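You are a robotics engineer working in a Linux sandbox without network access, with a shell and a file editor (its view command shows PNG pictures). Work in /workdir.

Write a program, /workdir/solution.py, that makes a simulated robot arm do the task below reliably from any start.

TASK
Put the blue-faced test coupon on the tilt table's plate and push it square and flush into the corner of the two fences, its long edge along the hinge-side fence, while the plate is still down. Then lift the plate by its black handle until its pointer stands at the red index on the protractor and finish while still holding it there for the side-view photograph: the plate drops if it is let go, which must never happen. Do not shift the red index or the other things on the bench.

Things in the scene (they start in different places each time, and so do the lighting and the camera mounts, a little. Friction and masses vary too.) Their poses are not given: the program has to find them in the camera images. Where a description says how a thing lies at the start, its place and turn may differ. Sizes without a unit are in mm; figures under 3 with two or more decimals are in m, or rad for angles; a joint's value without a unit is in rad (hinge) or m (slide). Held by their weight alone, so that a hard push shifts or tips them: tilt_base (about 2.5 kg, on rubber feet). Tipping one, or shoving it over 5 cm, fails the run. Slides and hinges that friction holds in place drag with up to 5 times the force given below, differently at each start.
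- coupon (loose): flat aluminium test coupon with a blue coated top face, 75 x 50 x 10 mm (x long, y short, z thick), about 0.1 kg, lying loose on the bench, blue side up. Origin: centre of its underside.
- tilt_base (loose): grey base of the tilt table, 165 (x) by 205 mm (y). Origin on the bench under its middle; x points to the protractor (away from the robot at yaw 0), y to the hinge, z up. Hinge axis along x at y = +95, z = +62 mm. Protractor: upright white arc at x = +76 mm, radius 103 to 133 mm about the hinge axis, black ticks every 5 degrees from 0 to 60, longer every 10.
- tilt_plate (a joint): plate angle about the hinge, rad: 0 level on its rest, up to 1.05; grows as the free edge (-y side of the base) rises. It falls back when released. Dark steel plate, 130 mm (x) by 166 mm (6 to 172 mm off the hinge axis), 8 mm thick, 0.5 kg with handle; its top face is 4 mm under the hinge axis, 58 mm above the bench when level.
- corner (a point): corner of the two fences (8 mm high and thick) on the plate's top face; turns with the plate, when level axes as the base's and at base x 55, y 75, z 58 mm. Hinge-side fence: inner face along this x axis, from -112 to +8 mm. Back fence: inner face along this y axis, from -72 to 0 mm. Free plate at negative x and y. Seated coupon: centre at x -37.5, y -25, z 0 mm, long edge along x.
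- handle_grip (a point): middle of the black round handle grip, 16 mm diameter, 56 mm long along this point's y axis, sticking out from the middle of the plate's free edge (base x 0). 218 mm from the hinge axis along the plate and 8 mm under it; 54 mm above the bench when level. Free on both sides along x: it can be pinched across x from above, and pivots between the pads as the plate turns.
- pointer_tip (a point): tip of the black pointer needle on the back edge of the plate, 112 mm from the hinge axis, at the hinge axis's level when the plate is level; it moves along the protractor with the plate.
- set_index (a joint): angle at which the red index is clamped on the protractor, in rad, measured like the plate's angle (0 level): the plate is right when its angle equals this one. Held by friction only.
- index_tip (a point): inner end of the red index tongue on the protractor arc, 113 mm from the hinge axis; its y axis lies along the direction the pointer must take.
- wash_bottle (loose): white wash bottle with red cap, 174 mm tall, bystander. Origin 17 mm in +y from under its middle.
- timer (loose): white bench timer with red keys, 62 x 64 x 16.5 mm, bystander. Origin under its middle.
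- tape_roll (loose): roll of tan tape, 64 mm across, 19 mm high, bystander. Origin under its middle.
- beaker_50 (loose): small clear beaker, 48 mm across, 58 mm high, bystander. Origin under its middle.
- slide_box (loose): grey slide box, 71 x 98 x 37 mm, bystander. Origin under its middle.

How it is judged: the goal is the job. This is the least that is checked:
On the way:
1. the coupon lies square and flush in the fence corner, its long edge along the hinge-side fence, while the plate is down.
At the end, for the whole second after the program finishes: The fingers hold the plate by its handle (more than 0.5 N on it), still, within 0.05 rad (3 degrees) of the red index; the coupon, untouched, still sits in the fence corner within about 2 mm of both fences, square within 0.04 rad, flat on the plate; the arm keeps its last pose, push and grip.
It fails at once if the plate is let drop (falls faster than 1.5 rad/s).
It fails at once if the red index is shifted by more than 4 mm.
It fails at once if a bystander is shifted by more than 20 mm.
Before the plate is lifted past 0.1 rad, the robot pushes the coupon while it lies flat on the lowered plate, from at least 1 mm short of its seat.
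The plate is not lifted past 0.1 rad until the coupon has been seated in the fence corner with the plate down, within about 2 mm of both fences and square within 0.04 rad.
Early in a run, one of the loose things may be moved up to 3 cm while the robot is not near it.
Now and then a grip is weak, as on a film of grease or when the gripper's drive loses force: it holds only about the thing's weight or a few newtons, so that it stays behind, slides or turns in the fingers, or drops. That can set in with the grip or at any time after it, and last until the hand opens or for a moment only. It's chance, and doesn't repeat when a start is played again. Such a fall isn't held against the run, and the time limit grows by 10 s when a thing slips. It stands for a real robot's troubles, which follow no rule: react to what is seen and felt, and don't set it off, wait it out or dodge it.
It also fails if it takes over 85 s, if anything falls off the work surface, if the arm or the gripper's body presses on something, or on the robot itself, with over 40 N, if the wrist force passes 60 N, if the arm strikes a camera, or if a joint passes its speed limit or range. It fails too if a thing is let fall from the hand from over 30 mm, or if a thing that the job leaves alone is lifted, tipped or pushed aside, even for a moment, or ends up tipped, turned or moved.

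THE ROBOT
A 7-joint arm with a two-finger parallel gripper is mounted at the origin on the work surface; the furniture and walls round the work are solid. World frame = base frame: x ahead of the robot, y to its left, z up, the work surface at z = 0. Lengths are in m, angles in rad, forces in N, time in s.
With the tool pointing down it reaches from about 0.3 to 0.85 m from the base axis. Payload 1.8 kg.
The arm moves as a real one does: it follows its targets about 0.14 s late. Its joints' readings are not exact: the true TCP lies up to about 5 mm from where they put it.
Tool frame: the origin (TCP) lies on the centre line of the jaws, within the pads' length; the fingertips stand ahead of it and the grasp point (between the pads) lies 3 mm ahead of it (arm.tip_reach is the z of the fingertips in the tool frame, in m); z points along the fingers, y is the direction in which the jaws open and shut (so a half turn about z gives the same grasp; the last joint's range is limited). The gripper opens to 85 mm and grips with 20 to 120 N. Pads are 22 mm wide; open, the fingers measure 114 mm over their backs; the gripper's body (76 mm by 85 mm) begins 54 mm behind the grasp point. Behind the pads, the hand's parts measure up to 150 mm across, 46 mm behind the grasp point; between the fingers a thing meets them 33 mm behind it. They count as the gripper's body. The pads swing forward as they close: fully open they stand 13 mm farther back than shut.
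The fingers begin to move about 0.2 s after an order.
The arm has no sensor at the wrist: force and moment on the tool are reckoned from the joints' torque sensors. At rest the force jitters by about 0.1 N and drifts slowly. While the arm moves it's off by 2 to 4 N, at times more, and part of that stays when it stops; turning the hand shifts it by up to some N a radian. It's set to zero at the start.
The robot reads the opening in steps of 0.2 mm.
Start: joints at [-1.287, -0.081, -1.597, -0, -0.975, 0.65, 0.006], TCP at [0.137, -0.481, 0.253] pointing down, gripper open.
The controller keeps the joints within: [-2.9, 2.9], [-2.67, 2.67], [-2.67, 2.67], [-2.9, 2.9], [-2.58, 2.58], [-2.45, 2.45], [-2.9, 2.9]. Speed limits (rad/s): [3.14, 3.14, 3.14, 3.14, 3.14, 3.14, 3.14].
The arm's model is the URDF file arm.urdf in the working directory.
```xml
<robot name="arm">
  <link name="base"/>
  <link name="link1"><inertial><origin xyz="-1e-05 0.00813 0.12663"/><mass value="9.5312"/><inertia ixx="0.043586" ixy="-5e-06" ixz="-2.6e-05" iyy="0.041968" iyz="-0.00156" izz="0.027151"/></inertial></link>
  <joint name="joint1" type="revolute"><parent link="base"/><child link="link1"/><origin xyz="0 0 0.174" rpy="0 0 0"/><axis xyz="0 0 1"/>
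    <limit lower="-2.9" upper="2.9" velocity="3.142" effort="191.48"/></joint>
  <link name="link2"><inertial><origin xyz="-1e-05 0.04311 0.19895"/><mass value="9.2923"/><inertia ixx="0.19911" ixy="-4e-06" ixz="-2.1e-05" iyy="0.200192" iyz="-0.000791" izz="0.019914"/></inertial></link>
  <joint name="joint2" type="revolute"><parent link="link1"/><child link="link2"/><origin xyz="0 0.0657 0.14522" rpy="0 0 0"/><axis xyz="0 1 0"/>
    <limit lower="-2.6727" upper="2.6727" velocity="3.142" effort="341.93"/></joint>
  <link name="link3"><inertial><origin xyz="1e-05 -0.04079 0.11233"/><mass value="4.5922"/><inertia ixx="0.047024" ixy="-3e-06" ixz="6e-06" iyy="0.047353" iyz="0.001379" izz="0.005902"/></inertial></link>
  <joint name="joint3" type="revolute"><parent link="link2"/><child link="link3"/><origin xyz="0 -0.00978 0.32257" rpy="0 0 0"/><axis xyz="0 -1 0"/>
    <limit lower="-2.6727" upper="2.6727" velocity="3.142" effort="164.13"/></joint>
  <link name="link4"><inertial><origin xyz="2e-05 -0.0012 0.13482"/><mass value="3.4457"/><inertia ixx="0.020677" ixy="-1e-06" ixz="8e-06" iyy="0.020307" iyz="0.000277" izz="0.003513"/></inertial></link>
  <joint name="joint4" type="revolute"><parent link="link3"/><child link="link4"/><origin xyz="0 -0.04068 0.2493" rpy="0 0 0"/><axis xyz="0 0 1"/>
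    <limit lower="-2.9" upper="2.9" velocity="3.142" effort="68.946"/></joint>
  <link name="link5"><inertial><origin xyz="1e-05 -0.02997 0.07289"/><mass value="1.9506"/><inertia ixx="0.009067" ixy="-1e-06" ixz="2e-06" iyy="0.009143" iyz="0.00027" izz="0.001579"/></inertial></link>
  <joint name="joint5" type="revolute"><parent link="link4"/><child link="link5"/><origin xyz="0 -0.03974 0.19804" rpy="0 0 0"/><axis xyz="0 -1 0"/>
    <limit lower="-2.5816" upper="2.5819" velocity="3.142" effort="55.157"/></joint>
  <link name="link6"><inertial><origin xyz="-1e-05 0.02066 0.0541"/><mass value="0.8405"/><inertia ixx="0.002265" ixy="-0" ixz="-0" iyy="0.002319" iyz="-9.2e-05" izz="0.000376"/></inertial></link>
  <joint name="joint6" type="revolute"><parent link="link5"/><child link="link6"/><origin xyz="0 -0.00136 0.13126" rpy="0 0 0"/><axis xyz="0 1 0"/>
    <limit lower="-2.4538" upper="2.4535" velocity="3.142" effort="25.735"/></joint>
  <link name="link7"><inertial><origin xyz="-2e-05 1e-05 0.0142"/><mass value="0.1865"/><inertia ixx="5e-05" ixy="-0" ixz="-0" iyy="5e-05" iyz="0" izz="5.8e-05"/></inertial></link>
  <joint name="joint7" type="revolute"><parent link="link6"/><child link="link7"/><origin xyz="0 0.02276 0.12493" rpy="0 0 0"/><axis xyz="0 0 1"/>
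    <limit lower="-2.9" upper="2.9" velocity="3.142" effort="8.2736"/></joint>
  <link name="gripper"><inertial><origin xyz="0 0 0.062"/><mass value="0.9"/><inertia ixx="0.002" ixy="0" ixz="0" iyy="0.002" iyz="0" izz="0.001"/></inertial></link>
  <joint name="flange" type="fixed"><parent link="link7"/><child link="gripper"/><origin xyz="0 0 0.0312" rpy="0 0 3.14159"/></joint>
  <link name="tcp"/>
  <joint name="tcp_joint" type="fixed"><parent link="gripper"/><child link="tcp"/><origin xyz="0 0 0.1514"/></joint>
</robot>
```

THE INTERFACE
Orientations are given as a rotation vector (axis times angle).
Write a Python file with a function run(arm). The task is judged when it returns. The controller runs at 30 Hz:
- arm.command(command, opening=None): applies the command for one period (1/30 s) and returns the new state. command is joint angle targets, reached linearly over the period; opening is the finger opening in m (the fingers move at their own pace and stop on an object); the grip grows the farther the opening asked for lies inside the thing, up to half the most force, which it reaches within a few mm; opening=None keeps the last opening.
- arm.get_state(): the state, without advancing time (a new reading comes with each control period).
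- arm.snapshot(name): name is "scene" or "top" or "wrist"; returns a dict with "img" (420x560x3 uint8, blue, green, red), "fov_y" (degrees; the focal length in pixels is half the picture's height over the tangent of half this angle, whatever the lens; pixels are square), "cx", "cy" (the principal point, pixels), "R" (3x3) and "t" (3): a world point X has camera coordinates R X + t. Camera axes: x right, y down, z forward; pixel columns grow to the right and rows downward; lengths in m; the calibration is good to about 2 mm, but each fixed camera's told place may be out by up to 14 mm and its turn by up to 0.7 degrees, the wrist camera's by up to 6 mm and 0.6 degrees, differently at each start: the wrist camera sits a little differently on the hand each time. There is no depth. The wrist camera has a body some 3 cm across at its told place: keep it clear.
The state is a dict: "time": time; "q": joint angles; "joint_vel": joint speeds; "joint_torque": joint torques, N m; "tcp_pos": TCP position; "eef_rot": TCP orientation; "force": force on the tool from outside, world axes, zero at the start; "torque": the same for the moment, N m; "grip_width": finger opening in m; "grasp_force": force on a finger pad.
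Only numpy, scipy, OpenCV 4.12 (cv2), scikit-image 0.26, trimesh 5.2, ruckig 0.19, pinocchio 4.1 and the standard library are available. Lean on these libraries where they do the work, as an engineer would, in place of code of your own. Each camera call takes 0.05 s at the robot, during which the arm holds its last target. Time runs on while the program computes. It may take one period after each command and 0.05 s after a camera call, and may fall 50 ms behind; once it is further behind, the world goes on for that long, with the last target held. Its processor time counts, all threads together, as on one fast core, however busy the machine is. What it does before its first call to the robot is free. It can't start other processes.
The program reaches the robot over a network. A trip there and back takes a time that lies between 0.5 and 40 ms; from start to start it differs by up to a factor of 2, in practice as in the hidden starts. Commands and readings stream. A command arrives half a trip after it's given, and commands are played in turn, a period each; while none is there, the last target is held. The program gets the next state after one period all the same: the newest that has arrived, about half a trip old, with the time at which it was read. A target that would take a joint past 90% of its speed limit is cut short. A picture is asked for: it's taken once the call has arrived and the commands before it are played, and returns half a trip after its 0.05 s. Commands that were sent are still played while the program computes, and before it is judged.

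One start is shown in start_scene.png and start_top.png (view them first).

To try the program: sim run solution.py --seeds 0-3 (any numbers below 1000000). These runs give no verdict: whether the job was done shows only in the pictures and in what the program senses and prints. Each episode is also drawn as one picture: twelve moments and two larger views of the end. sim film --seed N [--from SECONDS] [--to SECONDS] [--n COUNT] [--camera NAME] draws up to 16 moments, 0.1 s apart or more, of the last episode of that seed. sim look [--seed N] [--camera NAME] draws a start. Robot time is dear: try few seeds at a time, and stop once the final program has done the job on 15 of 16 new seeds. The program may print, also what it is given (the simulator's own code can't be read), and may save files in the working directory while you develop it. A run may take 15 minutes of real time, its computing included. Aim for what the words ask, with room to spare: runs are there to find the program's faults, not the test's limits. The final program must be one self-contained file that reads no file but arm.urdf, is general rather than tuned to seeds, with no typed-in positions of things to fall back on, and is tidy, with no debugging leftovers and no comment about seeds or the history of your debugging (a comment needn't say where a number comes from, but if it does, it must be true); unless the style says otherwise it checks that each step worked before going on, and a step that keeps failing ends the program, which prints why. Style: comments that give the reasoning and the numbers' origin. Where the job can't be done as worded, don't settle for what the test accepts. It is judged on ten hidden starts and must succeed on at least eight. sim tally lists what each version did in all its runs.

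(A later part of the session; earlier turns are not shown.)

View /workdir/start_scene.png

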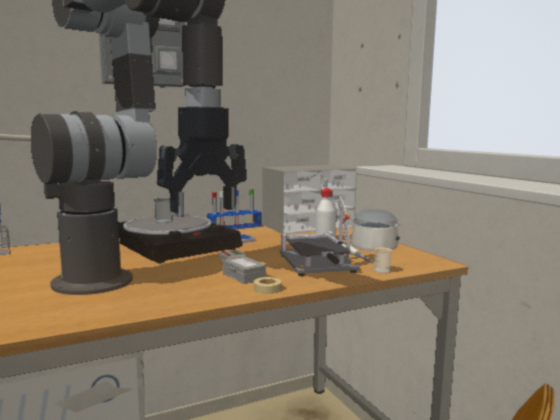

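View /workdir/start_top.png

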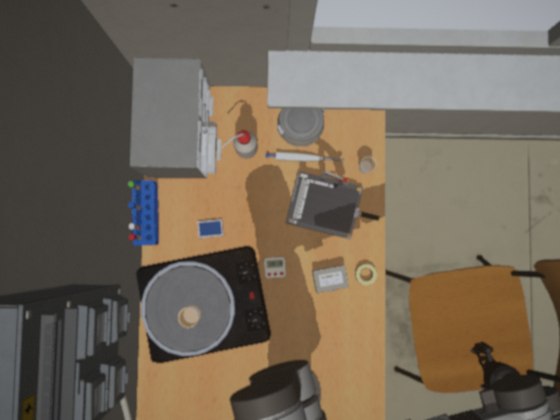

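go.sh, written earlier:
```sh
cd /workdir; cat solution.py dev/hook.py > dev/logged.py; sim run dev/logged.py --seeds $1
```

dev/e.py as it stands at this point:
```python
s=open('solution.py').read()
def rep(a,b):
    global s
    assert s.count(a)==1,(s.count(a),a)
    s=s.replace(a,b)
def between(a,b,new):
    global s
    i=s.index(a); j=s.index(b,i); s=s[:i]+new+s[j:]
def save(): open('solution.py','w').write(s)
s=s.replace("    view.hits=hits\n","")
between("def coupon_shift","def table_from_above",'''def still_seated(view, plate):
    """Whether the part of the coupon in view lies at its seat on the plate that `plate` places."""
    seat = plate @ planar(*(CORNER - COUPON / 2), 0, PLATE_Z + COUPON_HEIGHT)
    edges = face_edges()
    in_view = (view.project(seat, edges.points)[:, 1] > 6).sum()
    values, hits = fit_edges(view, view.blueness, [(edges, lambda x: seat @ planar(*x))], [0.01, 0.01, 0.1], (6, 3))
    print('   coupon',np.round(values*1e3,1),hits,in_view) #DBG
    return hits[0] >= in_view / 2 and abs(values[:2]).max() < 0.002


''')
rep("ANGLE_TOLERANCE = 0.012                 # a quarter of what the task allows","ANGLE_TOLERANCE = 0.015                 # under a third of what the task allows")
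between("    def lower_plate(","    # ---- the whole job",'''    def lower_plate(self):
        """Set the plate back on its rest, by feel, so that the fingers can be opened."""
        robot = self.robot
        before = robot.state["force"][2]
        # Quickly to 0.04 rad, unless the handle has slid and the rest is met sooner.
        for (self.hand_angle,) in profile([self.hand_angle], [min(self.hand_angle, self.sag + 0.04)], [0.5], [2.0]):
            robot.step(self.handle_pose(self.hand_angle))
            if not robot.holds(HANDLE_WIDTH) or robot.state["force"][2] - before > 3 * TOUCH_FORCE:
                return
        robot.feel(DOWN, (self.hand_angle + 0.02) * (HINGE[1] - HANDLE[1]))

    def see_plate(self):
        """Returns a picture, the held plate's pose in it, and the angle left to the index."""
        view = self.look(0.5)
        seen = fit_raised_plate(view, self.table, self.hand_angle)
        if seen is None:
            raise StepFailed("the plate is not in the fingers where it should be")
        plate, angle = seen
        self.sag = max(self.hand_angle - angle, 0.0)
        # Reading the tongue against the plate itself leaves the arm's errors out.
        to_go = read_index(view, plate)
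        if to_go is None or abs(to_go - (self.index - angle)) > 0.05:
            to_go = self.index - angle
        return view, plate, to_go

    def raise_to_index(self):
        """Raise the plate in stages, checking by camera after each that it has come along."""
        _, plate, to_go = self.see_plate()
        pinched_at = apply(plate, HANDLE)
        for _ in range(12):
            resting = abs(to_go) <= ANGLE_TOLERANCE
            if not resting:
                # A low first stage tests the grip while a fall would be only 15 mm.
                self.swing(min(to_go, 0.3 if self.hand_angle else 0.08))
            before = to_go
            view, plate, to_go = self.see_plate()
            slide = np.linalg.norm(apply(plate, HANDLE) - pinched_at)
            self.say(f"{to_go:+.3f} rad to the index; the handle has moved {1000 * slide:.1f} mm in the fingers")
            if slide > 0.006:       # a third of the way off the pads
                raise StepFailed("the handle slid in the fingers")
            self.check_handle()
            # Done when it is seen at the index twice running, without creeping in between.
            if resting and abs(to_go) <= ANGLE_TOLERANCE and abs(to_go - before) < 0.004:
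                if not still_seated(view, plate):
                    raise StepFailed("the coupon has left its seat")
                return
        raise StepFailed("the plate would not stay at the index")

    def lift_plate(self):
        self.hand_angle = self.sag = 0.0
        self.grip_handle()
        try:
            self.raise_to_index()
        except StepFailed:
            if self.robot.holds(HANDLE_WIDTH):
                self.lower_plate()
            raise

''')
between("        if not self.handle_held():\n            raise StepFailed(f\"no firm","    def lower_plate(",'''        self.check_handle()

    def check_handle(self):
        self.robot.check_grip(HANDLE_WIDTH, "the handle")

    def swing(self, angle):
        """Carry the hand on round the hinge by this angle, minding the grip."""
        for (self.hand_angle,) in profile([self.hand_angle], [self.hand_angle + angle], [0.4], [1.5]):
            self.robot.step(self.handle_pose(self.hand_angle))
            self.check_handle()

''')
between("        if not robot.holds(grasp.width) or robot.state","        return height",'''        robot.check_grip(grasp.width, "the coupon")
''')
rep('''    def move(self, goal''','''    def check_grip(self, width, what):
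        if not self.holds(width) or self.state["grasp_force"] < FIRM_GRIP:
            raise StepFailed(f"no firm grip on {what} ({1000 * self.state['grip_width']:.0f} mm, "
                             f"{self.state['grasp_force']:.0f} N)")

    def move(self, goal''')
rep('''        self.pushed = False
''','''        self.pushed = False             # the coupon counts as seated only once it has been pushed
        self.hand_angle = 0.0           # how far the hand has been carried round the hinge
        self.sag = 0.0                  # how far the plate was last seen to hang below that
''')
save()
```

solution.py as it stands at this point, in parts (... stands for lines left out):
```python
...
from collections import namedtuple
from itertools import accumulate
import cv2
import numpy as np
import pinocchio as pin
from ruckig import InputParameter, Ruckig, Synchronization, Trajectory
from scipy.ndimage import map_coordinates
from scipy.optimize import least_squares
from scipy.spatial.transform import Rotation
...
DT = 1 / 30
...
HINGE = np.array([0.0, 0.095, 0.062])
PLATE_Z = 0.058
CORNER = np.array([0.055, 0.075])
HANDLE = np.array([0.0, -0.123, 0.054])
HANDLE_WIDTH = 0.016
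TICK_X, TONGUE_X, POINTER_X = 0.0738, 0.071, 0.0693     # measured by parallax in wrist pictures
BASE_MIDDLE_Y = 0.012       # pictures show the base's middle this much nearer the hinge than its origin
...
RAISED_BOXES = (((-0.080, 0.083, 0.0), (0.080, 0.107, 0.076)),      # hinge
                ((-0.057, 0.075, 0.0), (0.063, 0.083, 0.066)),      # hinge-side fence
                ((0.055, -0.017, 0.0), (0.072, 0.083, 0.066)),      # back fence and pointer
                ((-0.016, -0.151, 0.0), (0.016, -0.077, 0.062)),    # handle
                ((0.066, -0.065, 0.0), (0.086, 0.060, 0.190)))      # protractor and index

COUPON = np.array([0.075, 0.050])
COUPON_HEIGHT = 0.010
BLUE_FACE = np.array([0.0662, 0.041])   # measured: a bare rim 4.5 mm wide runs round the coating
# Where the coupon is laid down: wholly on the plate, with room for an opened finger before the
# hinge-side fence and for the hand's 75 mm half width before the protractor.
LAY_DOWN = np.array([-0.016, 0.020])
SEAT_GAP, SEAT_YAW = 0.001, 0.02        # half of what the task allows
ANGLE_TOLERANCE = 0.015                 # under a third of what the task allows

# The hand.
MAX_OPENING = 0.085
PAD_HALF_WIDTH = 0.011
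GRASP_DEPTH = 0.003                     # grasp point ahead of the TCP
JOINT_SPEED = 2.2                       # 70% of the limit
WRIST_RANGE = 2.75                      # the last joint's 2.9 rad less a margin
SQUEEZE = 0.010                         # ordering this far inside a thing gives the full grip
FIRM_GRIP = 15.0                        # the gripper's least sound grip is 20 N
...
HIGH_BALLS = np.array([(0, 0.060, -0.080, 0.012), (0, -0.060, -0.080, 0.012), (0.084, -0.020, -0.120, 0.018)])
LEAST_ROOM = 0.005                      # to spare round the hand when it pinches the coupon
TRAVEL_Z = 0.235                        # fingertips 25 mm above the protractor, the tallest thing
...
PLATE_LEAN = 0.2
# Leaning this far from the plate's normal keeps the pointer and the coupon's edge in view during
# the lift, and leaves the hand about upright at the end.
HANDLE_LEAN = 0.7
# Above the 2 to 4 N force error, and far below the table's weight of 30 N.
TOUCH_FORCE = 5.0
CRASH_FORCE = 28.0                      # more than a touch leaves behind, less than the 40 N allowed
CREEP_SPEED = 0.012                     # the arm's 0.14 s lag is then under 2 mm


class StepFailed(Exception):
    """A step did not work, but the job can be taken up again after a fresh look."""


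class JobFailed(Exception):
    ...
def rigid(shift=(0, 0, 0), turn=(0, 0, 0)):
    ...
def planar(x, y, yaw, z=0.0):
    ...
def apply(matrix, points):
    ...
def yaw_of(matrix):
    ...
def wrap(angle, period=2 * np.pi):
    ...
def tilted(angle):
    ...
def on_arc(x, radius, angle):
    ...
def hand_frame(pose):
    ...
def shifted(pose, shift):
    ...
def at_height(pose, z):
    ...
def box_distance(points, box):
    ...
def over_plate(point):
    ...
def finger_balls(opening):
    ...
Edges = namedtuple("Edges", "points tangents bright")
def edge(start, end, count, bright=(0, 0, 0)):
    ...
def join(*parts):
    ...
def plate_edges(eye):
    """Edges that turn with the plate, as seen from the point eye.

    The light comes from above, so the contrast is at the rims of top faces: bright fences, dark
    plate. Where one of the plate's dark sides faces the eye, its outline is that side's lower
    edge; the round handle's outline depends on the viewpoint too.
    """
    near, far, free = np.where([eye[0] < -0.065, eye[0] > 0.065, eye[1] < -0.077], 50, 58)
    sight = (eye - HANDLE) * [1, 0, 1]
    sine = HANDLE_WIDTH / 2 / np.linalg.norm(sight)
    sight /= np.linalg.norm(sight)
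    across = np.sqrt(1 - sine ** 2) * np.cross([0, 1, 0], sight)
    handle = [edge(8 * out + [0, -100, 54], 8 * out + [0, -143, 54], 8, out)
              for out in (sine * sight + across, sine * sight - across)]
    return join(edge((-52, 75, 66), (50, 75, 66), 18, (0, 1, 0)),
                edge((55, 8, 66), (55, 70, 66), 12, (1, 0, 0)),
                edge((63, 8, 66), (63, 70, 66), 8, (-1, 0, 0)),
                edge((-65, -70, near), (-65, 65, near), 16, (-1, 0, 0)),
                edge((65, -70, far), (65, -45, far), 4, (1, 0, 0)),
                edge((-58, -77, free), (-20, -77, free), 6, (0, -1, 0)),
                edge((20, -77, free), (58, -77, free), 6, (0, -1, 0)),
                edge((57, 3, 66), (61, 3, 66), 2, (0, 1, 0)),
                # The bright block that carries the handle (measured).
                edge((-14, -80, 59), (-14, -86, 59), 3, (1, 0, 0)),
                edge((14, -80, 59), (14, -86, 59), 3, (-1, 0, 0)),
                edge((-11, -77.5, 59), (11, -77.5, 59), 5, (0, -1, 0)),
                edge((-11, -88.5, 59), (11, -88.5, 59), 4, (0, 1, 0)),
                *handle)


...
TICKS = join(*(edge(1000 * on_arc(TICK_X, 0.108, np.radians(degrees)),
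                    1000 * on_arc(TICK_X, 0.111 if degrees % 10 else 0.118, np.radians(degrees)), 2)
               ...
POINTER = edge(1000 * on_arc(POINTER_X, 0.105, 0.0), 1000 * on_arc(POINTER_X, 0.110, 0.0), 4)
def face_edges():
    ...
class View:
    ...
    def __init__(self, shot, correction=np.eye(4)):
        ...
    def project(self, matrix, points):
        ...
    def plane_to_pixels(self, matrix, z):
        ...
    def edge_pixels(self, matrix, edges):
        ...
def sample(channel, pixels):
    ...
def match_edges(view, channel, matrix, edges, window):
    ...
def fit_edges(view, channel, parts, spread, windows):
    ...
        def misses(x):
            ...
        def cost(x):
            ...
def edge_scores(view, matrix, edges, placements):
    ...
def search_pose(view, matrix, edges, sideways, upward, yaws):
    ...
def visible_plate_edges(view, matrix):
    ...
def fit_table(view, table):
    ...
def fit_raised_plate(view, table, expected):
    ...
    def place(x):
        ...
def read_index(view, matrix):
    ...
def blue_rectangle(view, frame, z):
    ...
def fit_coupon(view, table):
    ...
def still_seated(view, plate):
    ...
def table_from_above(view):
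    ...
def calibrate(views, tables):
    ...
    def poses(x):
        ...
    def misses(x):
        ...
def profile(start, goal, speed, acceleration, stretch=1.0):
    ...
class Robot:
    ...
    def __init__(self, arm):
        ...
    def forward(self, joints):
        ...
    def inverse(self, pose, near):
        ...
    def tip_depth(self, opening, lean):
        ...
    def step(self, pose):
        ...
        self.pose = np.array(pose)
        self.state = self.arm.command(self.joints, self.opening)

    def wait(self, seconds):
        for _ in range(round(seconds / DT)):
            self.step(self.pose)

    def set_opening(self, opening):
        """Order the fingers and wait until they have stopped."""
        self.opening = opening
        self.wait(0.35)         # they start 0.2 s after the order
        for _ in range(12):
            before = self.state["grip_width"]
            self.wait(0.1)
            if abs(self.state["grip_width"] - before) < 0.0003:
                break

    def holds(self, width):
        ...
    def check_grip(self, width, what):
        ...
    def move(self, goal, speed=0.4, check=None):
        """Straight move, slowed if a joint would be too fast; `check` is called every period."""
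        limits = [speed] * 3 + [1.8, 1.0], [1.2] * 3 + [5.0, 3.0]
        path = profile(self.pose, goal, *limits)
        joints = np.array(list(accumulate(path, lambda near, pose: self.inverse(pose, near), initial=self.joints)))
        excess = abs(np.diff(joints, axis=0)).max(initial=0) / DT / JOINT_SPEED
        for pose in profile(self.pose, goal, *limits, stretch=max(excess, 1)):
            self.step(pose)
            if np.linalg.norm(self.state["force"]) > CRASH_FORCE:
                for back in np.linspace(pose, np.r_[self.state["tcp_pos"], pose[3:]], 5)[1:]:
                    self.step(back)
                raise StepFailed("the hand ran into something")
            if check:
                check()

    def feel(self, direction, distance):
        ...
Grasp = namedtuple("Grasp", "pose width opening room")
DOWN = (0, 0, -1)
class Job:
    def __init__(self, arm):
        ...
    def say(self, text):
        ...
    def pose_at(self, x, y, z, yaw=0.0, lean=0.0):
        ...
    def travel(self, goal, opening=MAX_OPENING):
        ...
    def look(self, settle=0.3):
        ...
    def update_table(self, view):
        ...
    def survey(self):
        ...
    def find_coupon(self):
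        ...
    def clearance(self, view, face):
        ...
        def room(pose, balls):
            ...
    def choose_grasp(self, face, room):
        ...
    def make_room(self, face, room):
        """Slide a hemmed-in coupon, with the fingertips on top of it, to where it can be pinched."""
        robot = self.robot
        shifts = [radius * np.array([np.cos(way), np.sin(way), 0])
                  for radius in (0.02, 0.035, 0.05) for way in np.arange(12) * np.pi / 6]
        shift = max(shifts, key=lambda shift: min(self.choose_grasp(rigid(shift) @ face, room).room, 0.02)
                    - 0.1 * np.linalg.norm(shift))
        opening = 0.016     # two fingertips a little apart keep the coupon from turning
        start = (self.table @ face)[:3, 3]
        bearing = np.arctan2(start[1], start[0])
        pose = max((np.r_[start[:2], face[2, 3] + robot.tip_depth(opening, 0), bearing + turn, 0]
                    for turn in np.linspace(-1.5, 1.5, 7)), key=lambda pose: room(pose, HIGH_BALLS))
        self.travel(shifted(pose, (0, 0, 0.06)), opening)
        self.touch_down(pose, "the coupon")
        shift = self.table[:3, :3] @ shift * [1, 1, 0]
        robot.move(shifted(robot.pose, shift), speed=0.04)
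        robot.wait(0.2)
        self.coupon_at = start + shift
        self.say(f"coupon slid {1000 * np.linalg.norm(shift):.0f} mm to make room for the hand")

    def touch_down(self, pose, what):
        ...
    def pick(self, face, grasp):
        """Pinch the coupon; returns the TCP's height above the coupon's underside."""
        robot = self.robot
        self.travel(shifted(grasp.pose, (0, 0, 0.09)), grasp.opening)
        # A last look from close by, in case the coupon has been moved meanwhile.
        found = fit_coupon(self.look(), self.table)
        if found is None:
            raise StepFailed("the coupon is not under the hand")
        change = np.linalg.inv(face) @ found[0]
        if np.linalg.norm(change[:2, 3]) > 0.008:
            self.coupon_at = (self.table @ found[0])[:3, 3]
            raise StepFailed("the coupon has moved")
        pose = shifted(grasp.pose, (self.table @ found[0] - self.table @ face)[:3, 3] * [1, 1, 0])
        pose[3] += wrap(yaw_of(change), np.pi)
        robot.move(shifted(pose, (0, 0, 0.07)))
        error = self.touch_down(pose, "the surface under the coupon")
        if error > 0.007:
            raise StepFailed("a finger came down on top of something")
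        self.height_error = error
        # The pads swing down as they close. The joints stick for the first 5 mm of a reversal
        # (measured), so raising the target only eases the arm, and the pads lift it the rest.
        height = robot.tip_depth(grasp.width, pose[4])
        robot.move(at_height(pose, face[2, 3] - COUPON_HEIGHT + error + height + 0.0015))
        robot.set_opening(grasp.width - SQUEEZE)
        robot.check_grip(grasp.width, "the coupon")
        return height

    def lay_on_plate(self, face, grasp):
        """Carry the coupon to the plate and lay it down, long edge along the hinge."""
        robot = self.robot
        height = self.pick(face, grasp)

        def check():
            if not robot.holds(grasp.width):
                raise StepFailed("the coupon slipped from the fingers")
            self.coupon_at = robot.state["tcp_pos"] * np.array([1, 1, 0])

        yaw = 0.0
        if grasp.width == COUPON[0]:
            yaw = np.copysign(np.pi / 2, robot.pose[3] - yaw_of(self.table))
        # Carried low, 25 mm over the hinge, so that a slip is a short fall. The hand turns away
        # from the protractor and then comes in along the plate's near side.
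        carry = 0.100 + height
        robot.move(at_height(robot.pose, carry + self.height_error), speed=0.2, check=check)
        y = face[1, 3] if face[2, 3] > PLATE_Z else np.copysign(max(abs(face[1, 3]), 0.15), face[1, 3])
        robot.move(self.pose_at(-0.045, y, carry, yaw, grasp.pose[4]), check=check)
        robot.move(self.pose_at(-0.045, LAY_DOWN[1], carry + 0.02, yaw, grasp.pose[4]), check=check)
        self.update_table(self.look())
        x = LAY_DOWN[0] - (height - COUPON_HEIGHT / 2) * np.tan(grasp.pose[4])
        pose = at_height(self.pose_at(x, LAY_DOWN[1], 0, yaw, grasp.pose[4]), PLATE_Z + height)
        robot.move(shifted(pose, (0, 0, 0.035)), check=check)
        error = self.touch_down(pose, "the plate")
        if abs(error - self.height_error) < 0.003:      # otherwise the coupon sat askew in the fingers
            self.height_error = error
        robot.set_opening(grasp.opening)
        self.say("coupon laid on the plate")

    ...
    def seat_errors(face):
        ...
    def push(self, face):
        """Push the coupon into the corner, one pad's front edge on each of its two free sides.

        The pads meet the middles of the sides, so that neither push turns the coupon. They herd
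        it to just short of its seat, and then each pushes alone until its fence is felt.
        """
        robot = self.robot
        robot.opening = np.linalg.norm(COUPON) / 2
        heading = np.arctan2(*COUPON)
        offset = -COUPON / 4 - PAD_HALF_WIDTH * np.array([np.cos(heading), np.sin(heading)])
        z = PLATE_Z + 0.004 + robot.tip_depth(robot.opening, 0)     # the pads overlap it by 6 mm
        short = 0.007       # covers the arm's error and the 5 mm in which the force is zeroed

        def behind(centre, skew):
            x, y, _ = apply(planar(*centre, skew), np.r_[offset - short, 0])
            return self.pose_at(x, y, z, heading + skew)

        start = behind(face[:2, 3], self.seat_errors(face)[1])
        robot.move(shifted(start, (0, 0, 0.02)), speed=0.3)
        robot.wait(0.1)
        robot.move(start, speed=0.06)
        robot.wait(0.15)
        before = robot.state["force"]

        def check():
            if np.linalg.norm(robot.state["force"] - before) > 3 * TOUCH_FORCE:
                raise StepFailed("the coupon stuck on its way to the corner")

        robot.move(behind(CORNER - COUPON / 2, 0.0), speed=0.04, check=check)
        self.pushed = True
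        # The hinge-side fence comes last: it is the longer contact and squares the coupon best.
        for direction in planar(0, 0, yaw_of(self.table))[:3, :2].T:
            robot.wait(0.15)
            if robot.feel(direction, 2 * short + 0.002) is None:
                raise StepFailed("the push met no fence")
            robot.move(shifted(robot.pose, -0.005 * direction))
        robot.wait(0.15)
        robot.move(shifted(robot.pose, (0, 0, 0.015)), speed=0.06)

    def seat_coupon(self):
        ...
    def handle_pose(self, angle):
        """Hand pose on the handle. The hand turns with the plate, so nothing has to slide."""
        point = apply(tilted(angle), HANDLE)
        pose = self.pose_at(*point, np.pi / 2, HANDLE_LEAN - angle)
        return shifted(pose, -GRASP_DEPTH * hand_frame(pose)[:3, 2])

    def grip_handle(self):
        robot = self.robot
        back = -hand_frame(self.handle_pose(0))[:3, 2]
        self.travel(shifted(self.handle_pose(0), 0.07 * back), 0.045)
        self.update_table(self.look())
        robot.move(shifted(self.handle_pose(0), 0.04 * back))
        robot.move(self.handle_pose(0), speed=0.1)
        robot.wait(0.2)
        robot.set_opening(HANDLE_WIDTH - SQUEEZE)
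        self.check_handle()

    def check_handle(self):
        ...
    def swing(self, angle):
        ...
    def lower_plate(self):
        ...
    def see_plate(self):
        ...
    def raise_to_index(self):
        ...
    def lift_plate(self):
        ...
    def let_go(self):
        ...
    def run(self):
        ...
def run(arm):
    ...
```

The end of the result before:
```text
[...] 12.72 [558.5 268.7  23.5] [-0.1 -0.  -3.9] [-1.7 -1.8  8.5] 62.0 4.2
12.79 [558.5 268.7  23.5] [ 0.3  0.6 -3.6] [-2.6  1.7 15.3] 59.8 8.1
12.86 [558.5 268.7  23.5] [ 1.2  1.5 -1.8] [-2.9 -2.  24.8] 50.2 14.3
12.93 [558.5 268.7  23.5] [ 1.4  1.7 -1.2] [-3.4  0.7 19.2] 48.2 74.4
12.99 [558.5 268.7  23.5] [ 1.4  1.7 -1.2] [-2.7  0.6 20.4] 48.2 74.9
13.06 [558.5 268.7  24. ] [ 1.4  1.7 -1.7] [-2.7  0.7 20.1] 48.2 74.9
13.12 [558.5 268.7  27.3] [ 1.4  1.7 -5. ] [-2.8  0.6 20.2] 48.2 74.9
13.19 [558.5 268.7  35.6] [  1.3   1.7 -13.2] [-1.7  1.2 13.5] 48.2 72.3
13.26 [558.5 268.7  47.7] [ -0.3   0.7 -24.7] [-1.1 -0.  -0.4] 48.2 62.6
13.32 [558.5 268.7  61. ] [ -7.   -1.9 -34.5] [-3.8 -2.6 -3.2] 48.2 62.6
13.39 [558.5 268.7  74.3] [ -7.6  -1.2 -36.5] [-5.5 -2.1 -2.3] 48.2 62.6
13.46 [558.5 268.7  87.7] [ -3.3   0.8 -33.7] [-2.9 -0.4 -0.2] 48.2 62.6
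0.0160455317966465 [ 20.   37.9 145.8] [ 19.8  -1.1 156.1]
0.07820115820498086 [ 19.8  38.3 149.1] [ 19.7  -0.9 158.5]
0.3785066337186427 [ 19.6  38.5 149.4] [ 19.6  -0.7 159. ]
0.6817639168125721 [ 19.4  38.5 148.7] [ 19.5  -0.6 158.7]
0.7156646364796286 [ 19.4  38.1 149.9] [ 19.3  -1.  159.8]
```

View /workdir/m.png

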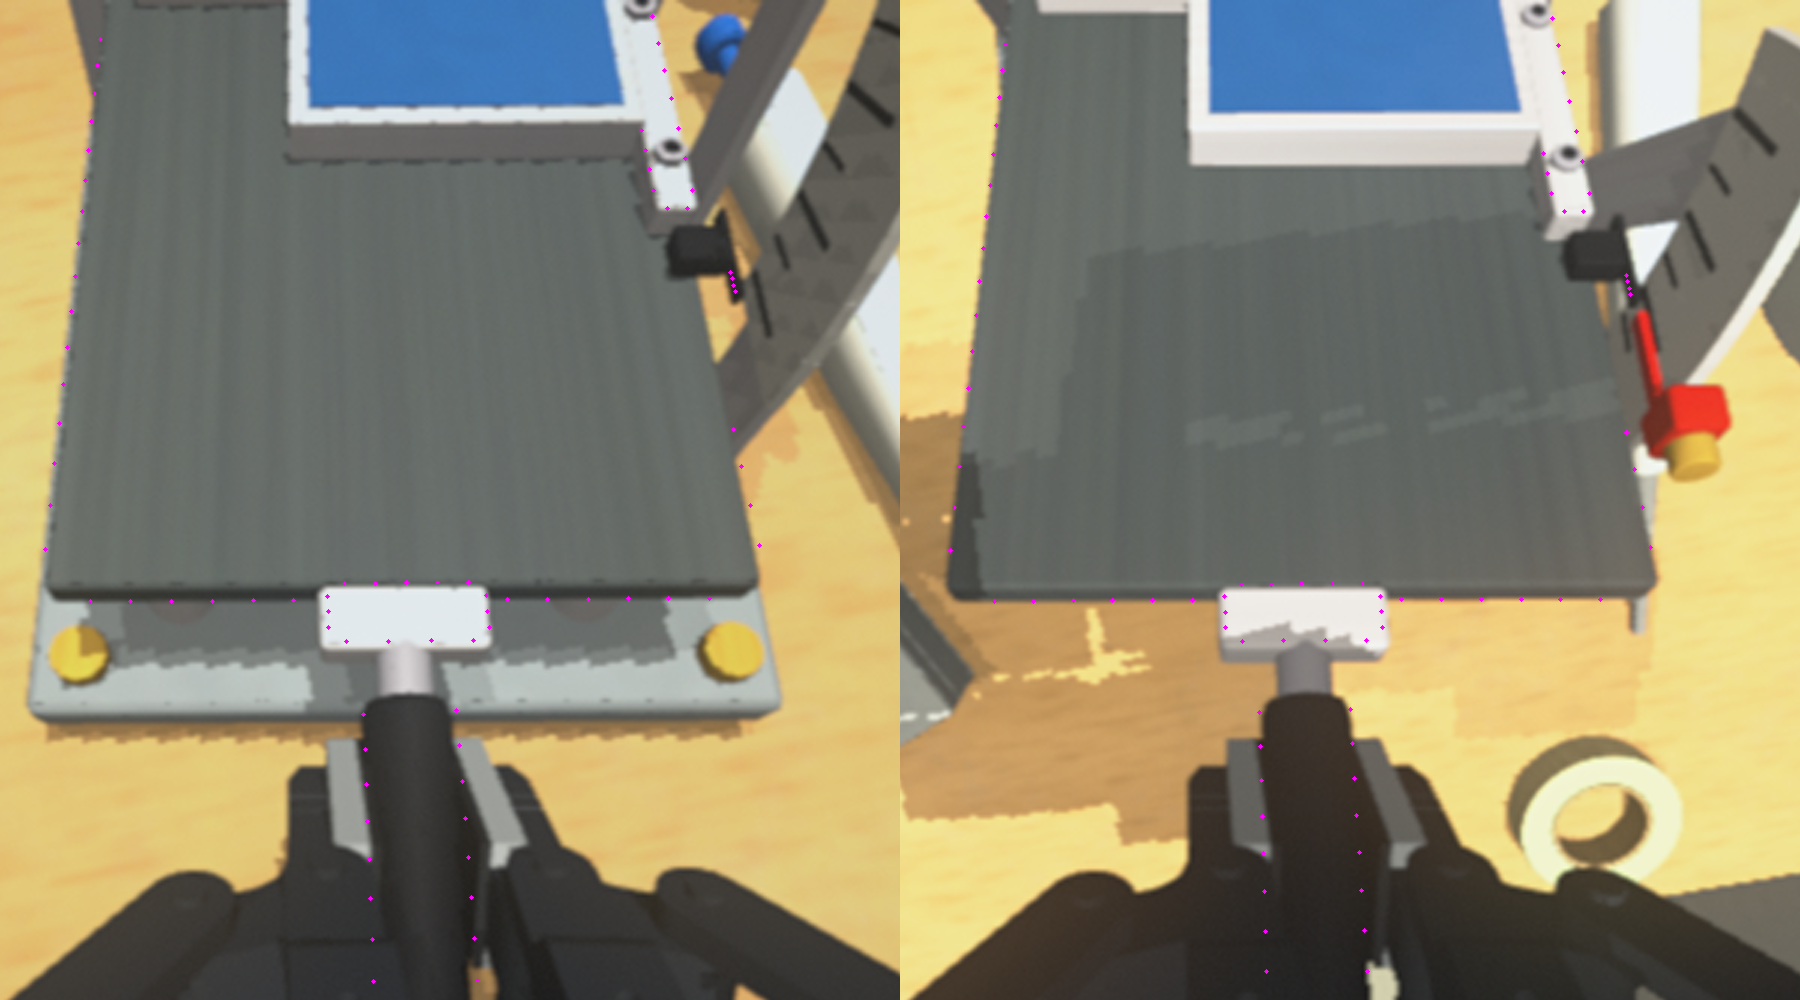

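```bash
cd /workdir; cat dev/ed.py - > dev/e.py <<'E'
between("                edge((-14, -80, 59)","                *handle)",'''                edge((-14.7, -80, 58.5), (-14.7, -86, 58.5), 3, (1, 0, 0)),
                edge((14.7, -80, 58.5), (14.7, -86, 58.5), 3, (-1, 0, 0)),
                edge((-11, -77.7, 58.5), (11, -77.7, 58.5), 5, (0, -1, 0)),
                edge((-11, -89.2, 58.5), (11, -89.2, 58.5), 4, (0, 1, 0)),
''')
rep("[1.2] * 3 + [5.0, 3.0]","[min(1.2, 4 * speed)] * 3 + [5.0, 3.0]")
rep("error + height + 0.0015))\n","error + height + 0.003))\n")
rep("        robot.set_opening(grasp.width - SQUEEZE)\n","        robot.set_opening(grasp.width - SQUEEZE, ramp=0.5)\n")
rep('''    def set_opening(self, opening):
        """Order the fingers and wait until they have stopped."""
        self.opening = opening
''','''    def set_opening(self, opening, ramp=DT):
        """Order the fingers, gradually over `ramp` seconds, and wait until they have stopped."""
        for self.opening in np.linspace(self.opening, opening, round(ramp / DT) + 1)[1:]:
            self.step(self.pose)
''')
rep("carry + self.height_error), speed=0.2,","carry + self.height_error), speed=0.13,")
rep("z = PLATE_Z + 0.004 + robot.tip_depth(robot.opening, 0)     # the pads overlap it by 6 mm","z = PLATE_Z + 0.0045 + robot.tip_depth(robot.opening, 0)    # about half way up its sides")
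rep("LAY_DOWN = np.array([-0.016, 0.020])","LAY_DOWN = np.array([-0.015, 0.020])")
between("        # The hinge-side fence comes last","            robot.wait(0.15)\n            if robot.feel",'''        # The hinge-side fence comes last: it is the longer contact and squares the coupon best.
        # That push slants toward the back fence, so the pad's friction keeps the coupon on it.
        for way in (0.0, np.pi / 2 - 0.35):
            direction = planar(0, 0, yaw_of(self.table) + way)[:3, 0]
''')
rep("        point = apply(tilted(angle), HANDLE)\n","        point = apply(tilted(angle), HANDLE + np.r_[self.give, 0])\n")
rep('''        robot.wait(0.2)
        robot.set_opening(HANDLE_WIDTH''','''        robot.wait(0.2)
        self.free_force = robot.state["force"]
        robot.set_opening(HANDLE_WIDTH''')
between("    def swing(self","    def lower_plate(",'''    def follow_arc(self, angle):
        """One period on the handle's arc, yielding to any force that fights the hinge.

        A hinge 2 mm from where it is thought to be loads this stiff arm with 10 N, and not much
        more would shift the table. The first 4 N may be the force's own error and are ignored.
        """
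        load = (self.robot.state["force"] - self.free_force) @ (self.table @ tilted(angle))[:3, :2]
        self.give = np.clip(self.give + DT * YIELD_RATE * (load - load.clip(-4, 4)), -0.008, 0.008)
        self.hand_angle = angle
        self.robot.step(self.handle_pose(angle))

    def swing(self, angle):
        """Carry the hand on round the hinge by this angle and let it settle, minding the grip."""
        path = profile([self.hand_angle], [self.hand_angle + angle], [0.4], [1.5])
        for (angle,) in path + path[-1:] * 12:
            self.follow_arc(angle)
            self.check_handle()

''')
rep('''        for (self.hand_angle,) in profile([self.hand_angle], [min(self.hand_angle, self.sag + 0.04)], [0.5], [2.0]):
            robot.step(self.handle_pose(self.hand_angle))''','''        for (angle,) in profile([self.hand_angle], [min(self.hand_angle, self.sag + 0.04)], [0.5], [2.0]):
            self.follow_arc(angle)''')
rep('''    def see_plate(self):''','''    def see_plate(self, settle):''')
rep("view = self.look(0.5)","view = self.look(settle)")
between("        _, plate, to_go = self.see_plate()","            self.check_handle()\n            # Done",'''        to_go, pinched_at = self.index, None
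        for _ in range(12):
            resting = abs(to_go) <= ANGLE_TOLERANCE
            if not resting:
                # A low first stage tests the grip while a fall would be under 20 mm.
                self.swing(min(to_go, 0.3 if self.hand_angle else 0.08))
            before = to_go
            view, plate, to_go = self.see_plate(0.7 if resting else 0.1)
            if pinched_at is None:
                pinched_at = apply(plate, HANDLE)
            slide = np.linalg.norm(apply(plate, HANDLE) - pinched_at)
            self.say(f"{to_go:+.3f} rad to the index; the handle has moved {1000 * slide:.1f} mm in the fingers")
            print('   sag',round(self.sag,3),'give',np.round(self.give*1e3,1),'F',np.round(self.robot.state['force']-self.free_force,1)) #DBG
            # The arm's own slack lets the plate hang up to 0.035 rad low (measured), and 6 mm is
            # a third of the way off the pads.
            if self.sag > 0.06 or slide > 0.006:
                raise StepFailed("the handle slid in the fingers")
''')
rep('''        self.hand_angle = self.sag = 0.0
''','''        self.hand_angle, self.sag, self.give = 0.0, 0.0, np.zeros(2)
''')
rep('''to hang below that
''','''to hang below that
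        self.give = np.zeros(2)         # how far the hand has yielded along the plate's x and y
        self.free_force = None          # force reading just before the handle was pinched
''')
rep("CREEP_SPEED = ","YIELD_RATE = 0.0006                     # m/s per N; at about 5 N/mm it settles in twice the arm's lag\nCREEP_SPEED = ")
save()
E
python dev/e.py; bash dev/go.sh 4; bash dev/go.sh 6-9
```

```text
seed 4: ran (45.88 s, 0.41 s of it while the program computed)
  peaks (forces smoothed over 0.04 s; joint_speed as a share of its limit): {'wrist_N': 9.68, 'joint_speed': 0.69}
  printed:
      5.8 s  index at 0.716 rad (views: [0.712 0.717 0.716]); views agree to 0.5 mm
     20.4 s  coupon laid on the plate
     22.5 s  coupon's gaps [33.7 28.7] mm, 0.004 rad off square
     32.4 s  coupon's gaps [-0.6  0.8] mm, -0.000 rad off square
     39.3 s  +0.637 rad to the index; the handle has moved 0.0 mm in the fingers
       sag 0.001 give [ 0.  -0.4] F [-2.7 -3.2 -3.1]
     41.0 s  +0.341 rad to the index; the handle has moved 0.3 mm in the fingers
       sag 0.001 give [ 0.  -0.4] F [ 1.1 -0.  -1.5]
     42.7 s  +0.034 rad to the index; the handle has moved 0.1 mm in the fingers
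       sag 0.0 give [ 0.  -0.3] F [-0.2  4.3 -4.8]
     43.8 s  +0.004 rad to the index; the handle has moved 0.1 mm in the fingers
       sag 0.002 give [-0.1  1.6] F [-5.   3.3 -3.5]
     44.5 s  +0.005 rad to the index; the handle has moved 0.1 mm in the fingers
       sag 0.003 give [-0.1  1.6] F [-5.4  2.1 -2.4]
       coupon [-0.2  0.6  3.8] [30] 27
     44.5 s  holding the plate at the index
    dev/run_7163.pkl corr [-0.8 -1.   3.5] tab [ 5.877e-01 -1.260e-02  5.000e-04] -0.205 herr 1.7
seed 4 drawn, picture: /workdir/pics/film_12_4.png
1 run
seed 6: ran (53.68 s, 0.58 s of it while the program computed)
  peaks (forces smoothed over 0.04 s; joint_speed as a share of its limit): {'wrist_N': 12.57, 'joint_speed': 0.68}
  printed:
      5.6 s  index at 0.639 rad (views: [0.636 0.641 0.639]); views agree to 0.3 mm
     13.1 s  starting over: no firm grip on the coupon (50 mm, 11 N)
     28.8 s  coupon laid on the plate
     31.9 s  coupon's gaps [34.5 31.3] mm, 0.010 rad off square
     41.4 s  coupon's gaps [0.3 0.3] mm, -0.004 rad off square
     48.2 s  +0.557 rad to the index; the handle has moved 0.0 mm in the fingers
       sag 0.0 give [-0.1 -0.3] F [-3.1 -4.7 -1.1]
     49.9 s  +0.265 rad to the index; the handle has moved 0.2 mm in the fingers
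       sag 0.003 give [-0.1 -0.4] F [-1.1 -2.2 -2.5]
     51.5 s  +0.000 rad to the index; the handle has moved 0.5 mm in the fingers
       sag 0.005 give [-0.1 -0.4] F [-1.6  3.3 -4.5]
     52.3 s  +0.002 rad to the index; the handle has moved 0.4 mm in the fingers
       sag 0.006 give [-0.1 -0.4] F [-1.6  4.7 -5.3]
       coupon [-0.4  0.7  1.1] [28] 26
     52.3 s  holding the plate at the index
    dev/run_6394.pkl corr [ 0.8  2.1 -4. ] tab [ 0.5593 -0.0955  0.0013] -0.057 herr 2.0
seed 7: ran (52.01 s, 0.53 s of it while the program computed)
  peaks (forces smoothed over 0.04 s; joint_speed as a share of its limit): {'wrist_N': 17.86, 'joint_speed': 0.69}
  printed:
      5.9 s  index at 0.683 rad (views: [0.68  0.685 0.683]); views agree to 0.5 mm
     13.1 s  coupon slid 50 mm to make room for the hand
     26.7 s  coupon laid on the plate
     29.8 s  coupon's gaps [34.6 29.7] mm, 0.003 rad off square
     39.6 s  coupon's gaps [-0.2  0.6] mm, -0.001 rad off square
     46.4 s  +0.618 rad to the index; the handle has moved 0.0 mm in the fingers
       sag 0.015 give [ 0.  -0.9] F [ 0.  -4.6 -0.7]
     48.1 s  +0.314 rad to the index; the handle has moved 0.5 mm in the fingers
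       sag 0.005 give [ 0.  -0.8] F [ 3.5  5.6 -3.1]
     49.9 s  +0.013 rad to the index; the handle has moved 1.7 mm in the fingers
       sag 0.013 give [0.  0.1] F [ 2.4  2.1 -0.8]
     50.6 s  +0.012 rad to the index; the handle has moved 1.3 mm in the fingers
       sag 0.011 give [0.  0.1] F [ 0.7  2.9 -1.4]
       coupon [-0.4 -0.2  4.9] [29] 26
     50.6 s  holding the plate at the index
    dev/run_6826.pkl corr [-1.9  2.  -1.7] tab [0.5733 0.0082 0.0009] -0.133 herr 2.0
seed 8: ran (42.48 s, 0.54 s of it while the program computed)
  peaks (forces smoothed over 0.04 s; joint_speed as a share of its limit): {'wrist_N': 12.64, 'joint_speed': 0.67}
  printed:
      5.7 s  index at 0.430 rad (views: [0.43  0.43  0.431]); views agree to 0.4 mm
     19.2 s  coupon laid on the plate
     21.3 s  coupon's gaps [29.5 29.5] mm, -0.005 rad off square
     30.8 s  coupon's gaps [0.1 0.2] mm, 0.002 rad off square
     37.5 s  +0.360 rad to the index; the handle has moved 0.0 mm in the fingers
       sag 0.002 give [0. 0.] F [ 0.8 -3.6 -2.6]
     39.2 s  +0.058 rad to the index; the handle has moved 0.4 mm in the fingers
       sag 0.004 give [ 0. -0.] F [ 2.4  0.8 -3.6]
     40.4 s  -0.001 rad to the index; the handle has moved 0.3 mm in the fingers
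       sag 0.003 give [0.  0.1] F [ 3.9  3.8 -4.6]
     41.1 s  -0.002 rad to the index; the handle has moved 0.3 mm in the fingers
       sag 0.003 give [0.  0.1] F [ 3.3  5.2 -5. ]
       coupon [-0.1  0.7  8.6] [30] 28
     41.1 s  holding the plate at the index
    dev/run_4302.pkl corr [-1.8  2.7 -1. ] tab [ 0.5602 -0.0315  0.0011] 0.14 herr 3.8
seed 9: ran (16.57 s, 0.56 s of it while the program computed)
  peaks (forces smoothed over 0.04 s; joint_speed as a share of its limit): {'wrist_N': 1.72, 'joint_speed': 0.67}
  printed:
      6.4 s  the views disagree by 0.4 mm; index []
     10.8 s  the views disagree by 0.4 mm; index []
     15.2 s  the views disagree by 0.3 mm; index []
    Traceback (most recent call last):
      File "/workdir/dev/logged.py", line 1073, in run
        JOB.append(Job(L)); JOB[0].run()
                            ~~~~~~~~~~^^
      File "/workdir/dev/logged.py", line 1039, in run
        self.survey()
        ~~~~~~~~~~~^^
      File "/workdir/dev/logged.py", line 698, in survey
        raise JobFailed("the table could not be measured")
    program.JobFailed: the table could not be measured
    
    dev/run_0.pkl corr [0. 0. 0.] tab [ 0.5134 -0.134   0.    ] 0.14 herr 0.0
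seed 6 drawn, picture: /workdir/pics/film_16_6.png
seed 7 drawn, picture: /workdir/pics/film_16_7.png
seed 8 drawn, picture: /workdir/pics/film_16_8.png
seed 9 drawn, picture: /workdir/pics/film_16_9.png
4 run
```

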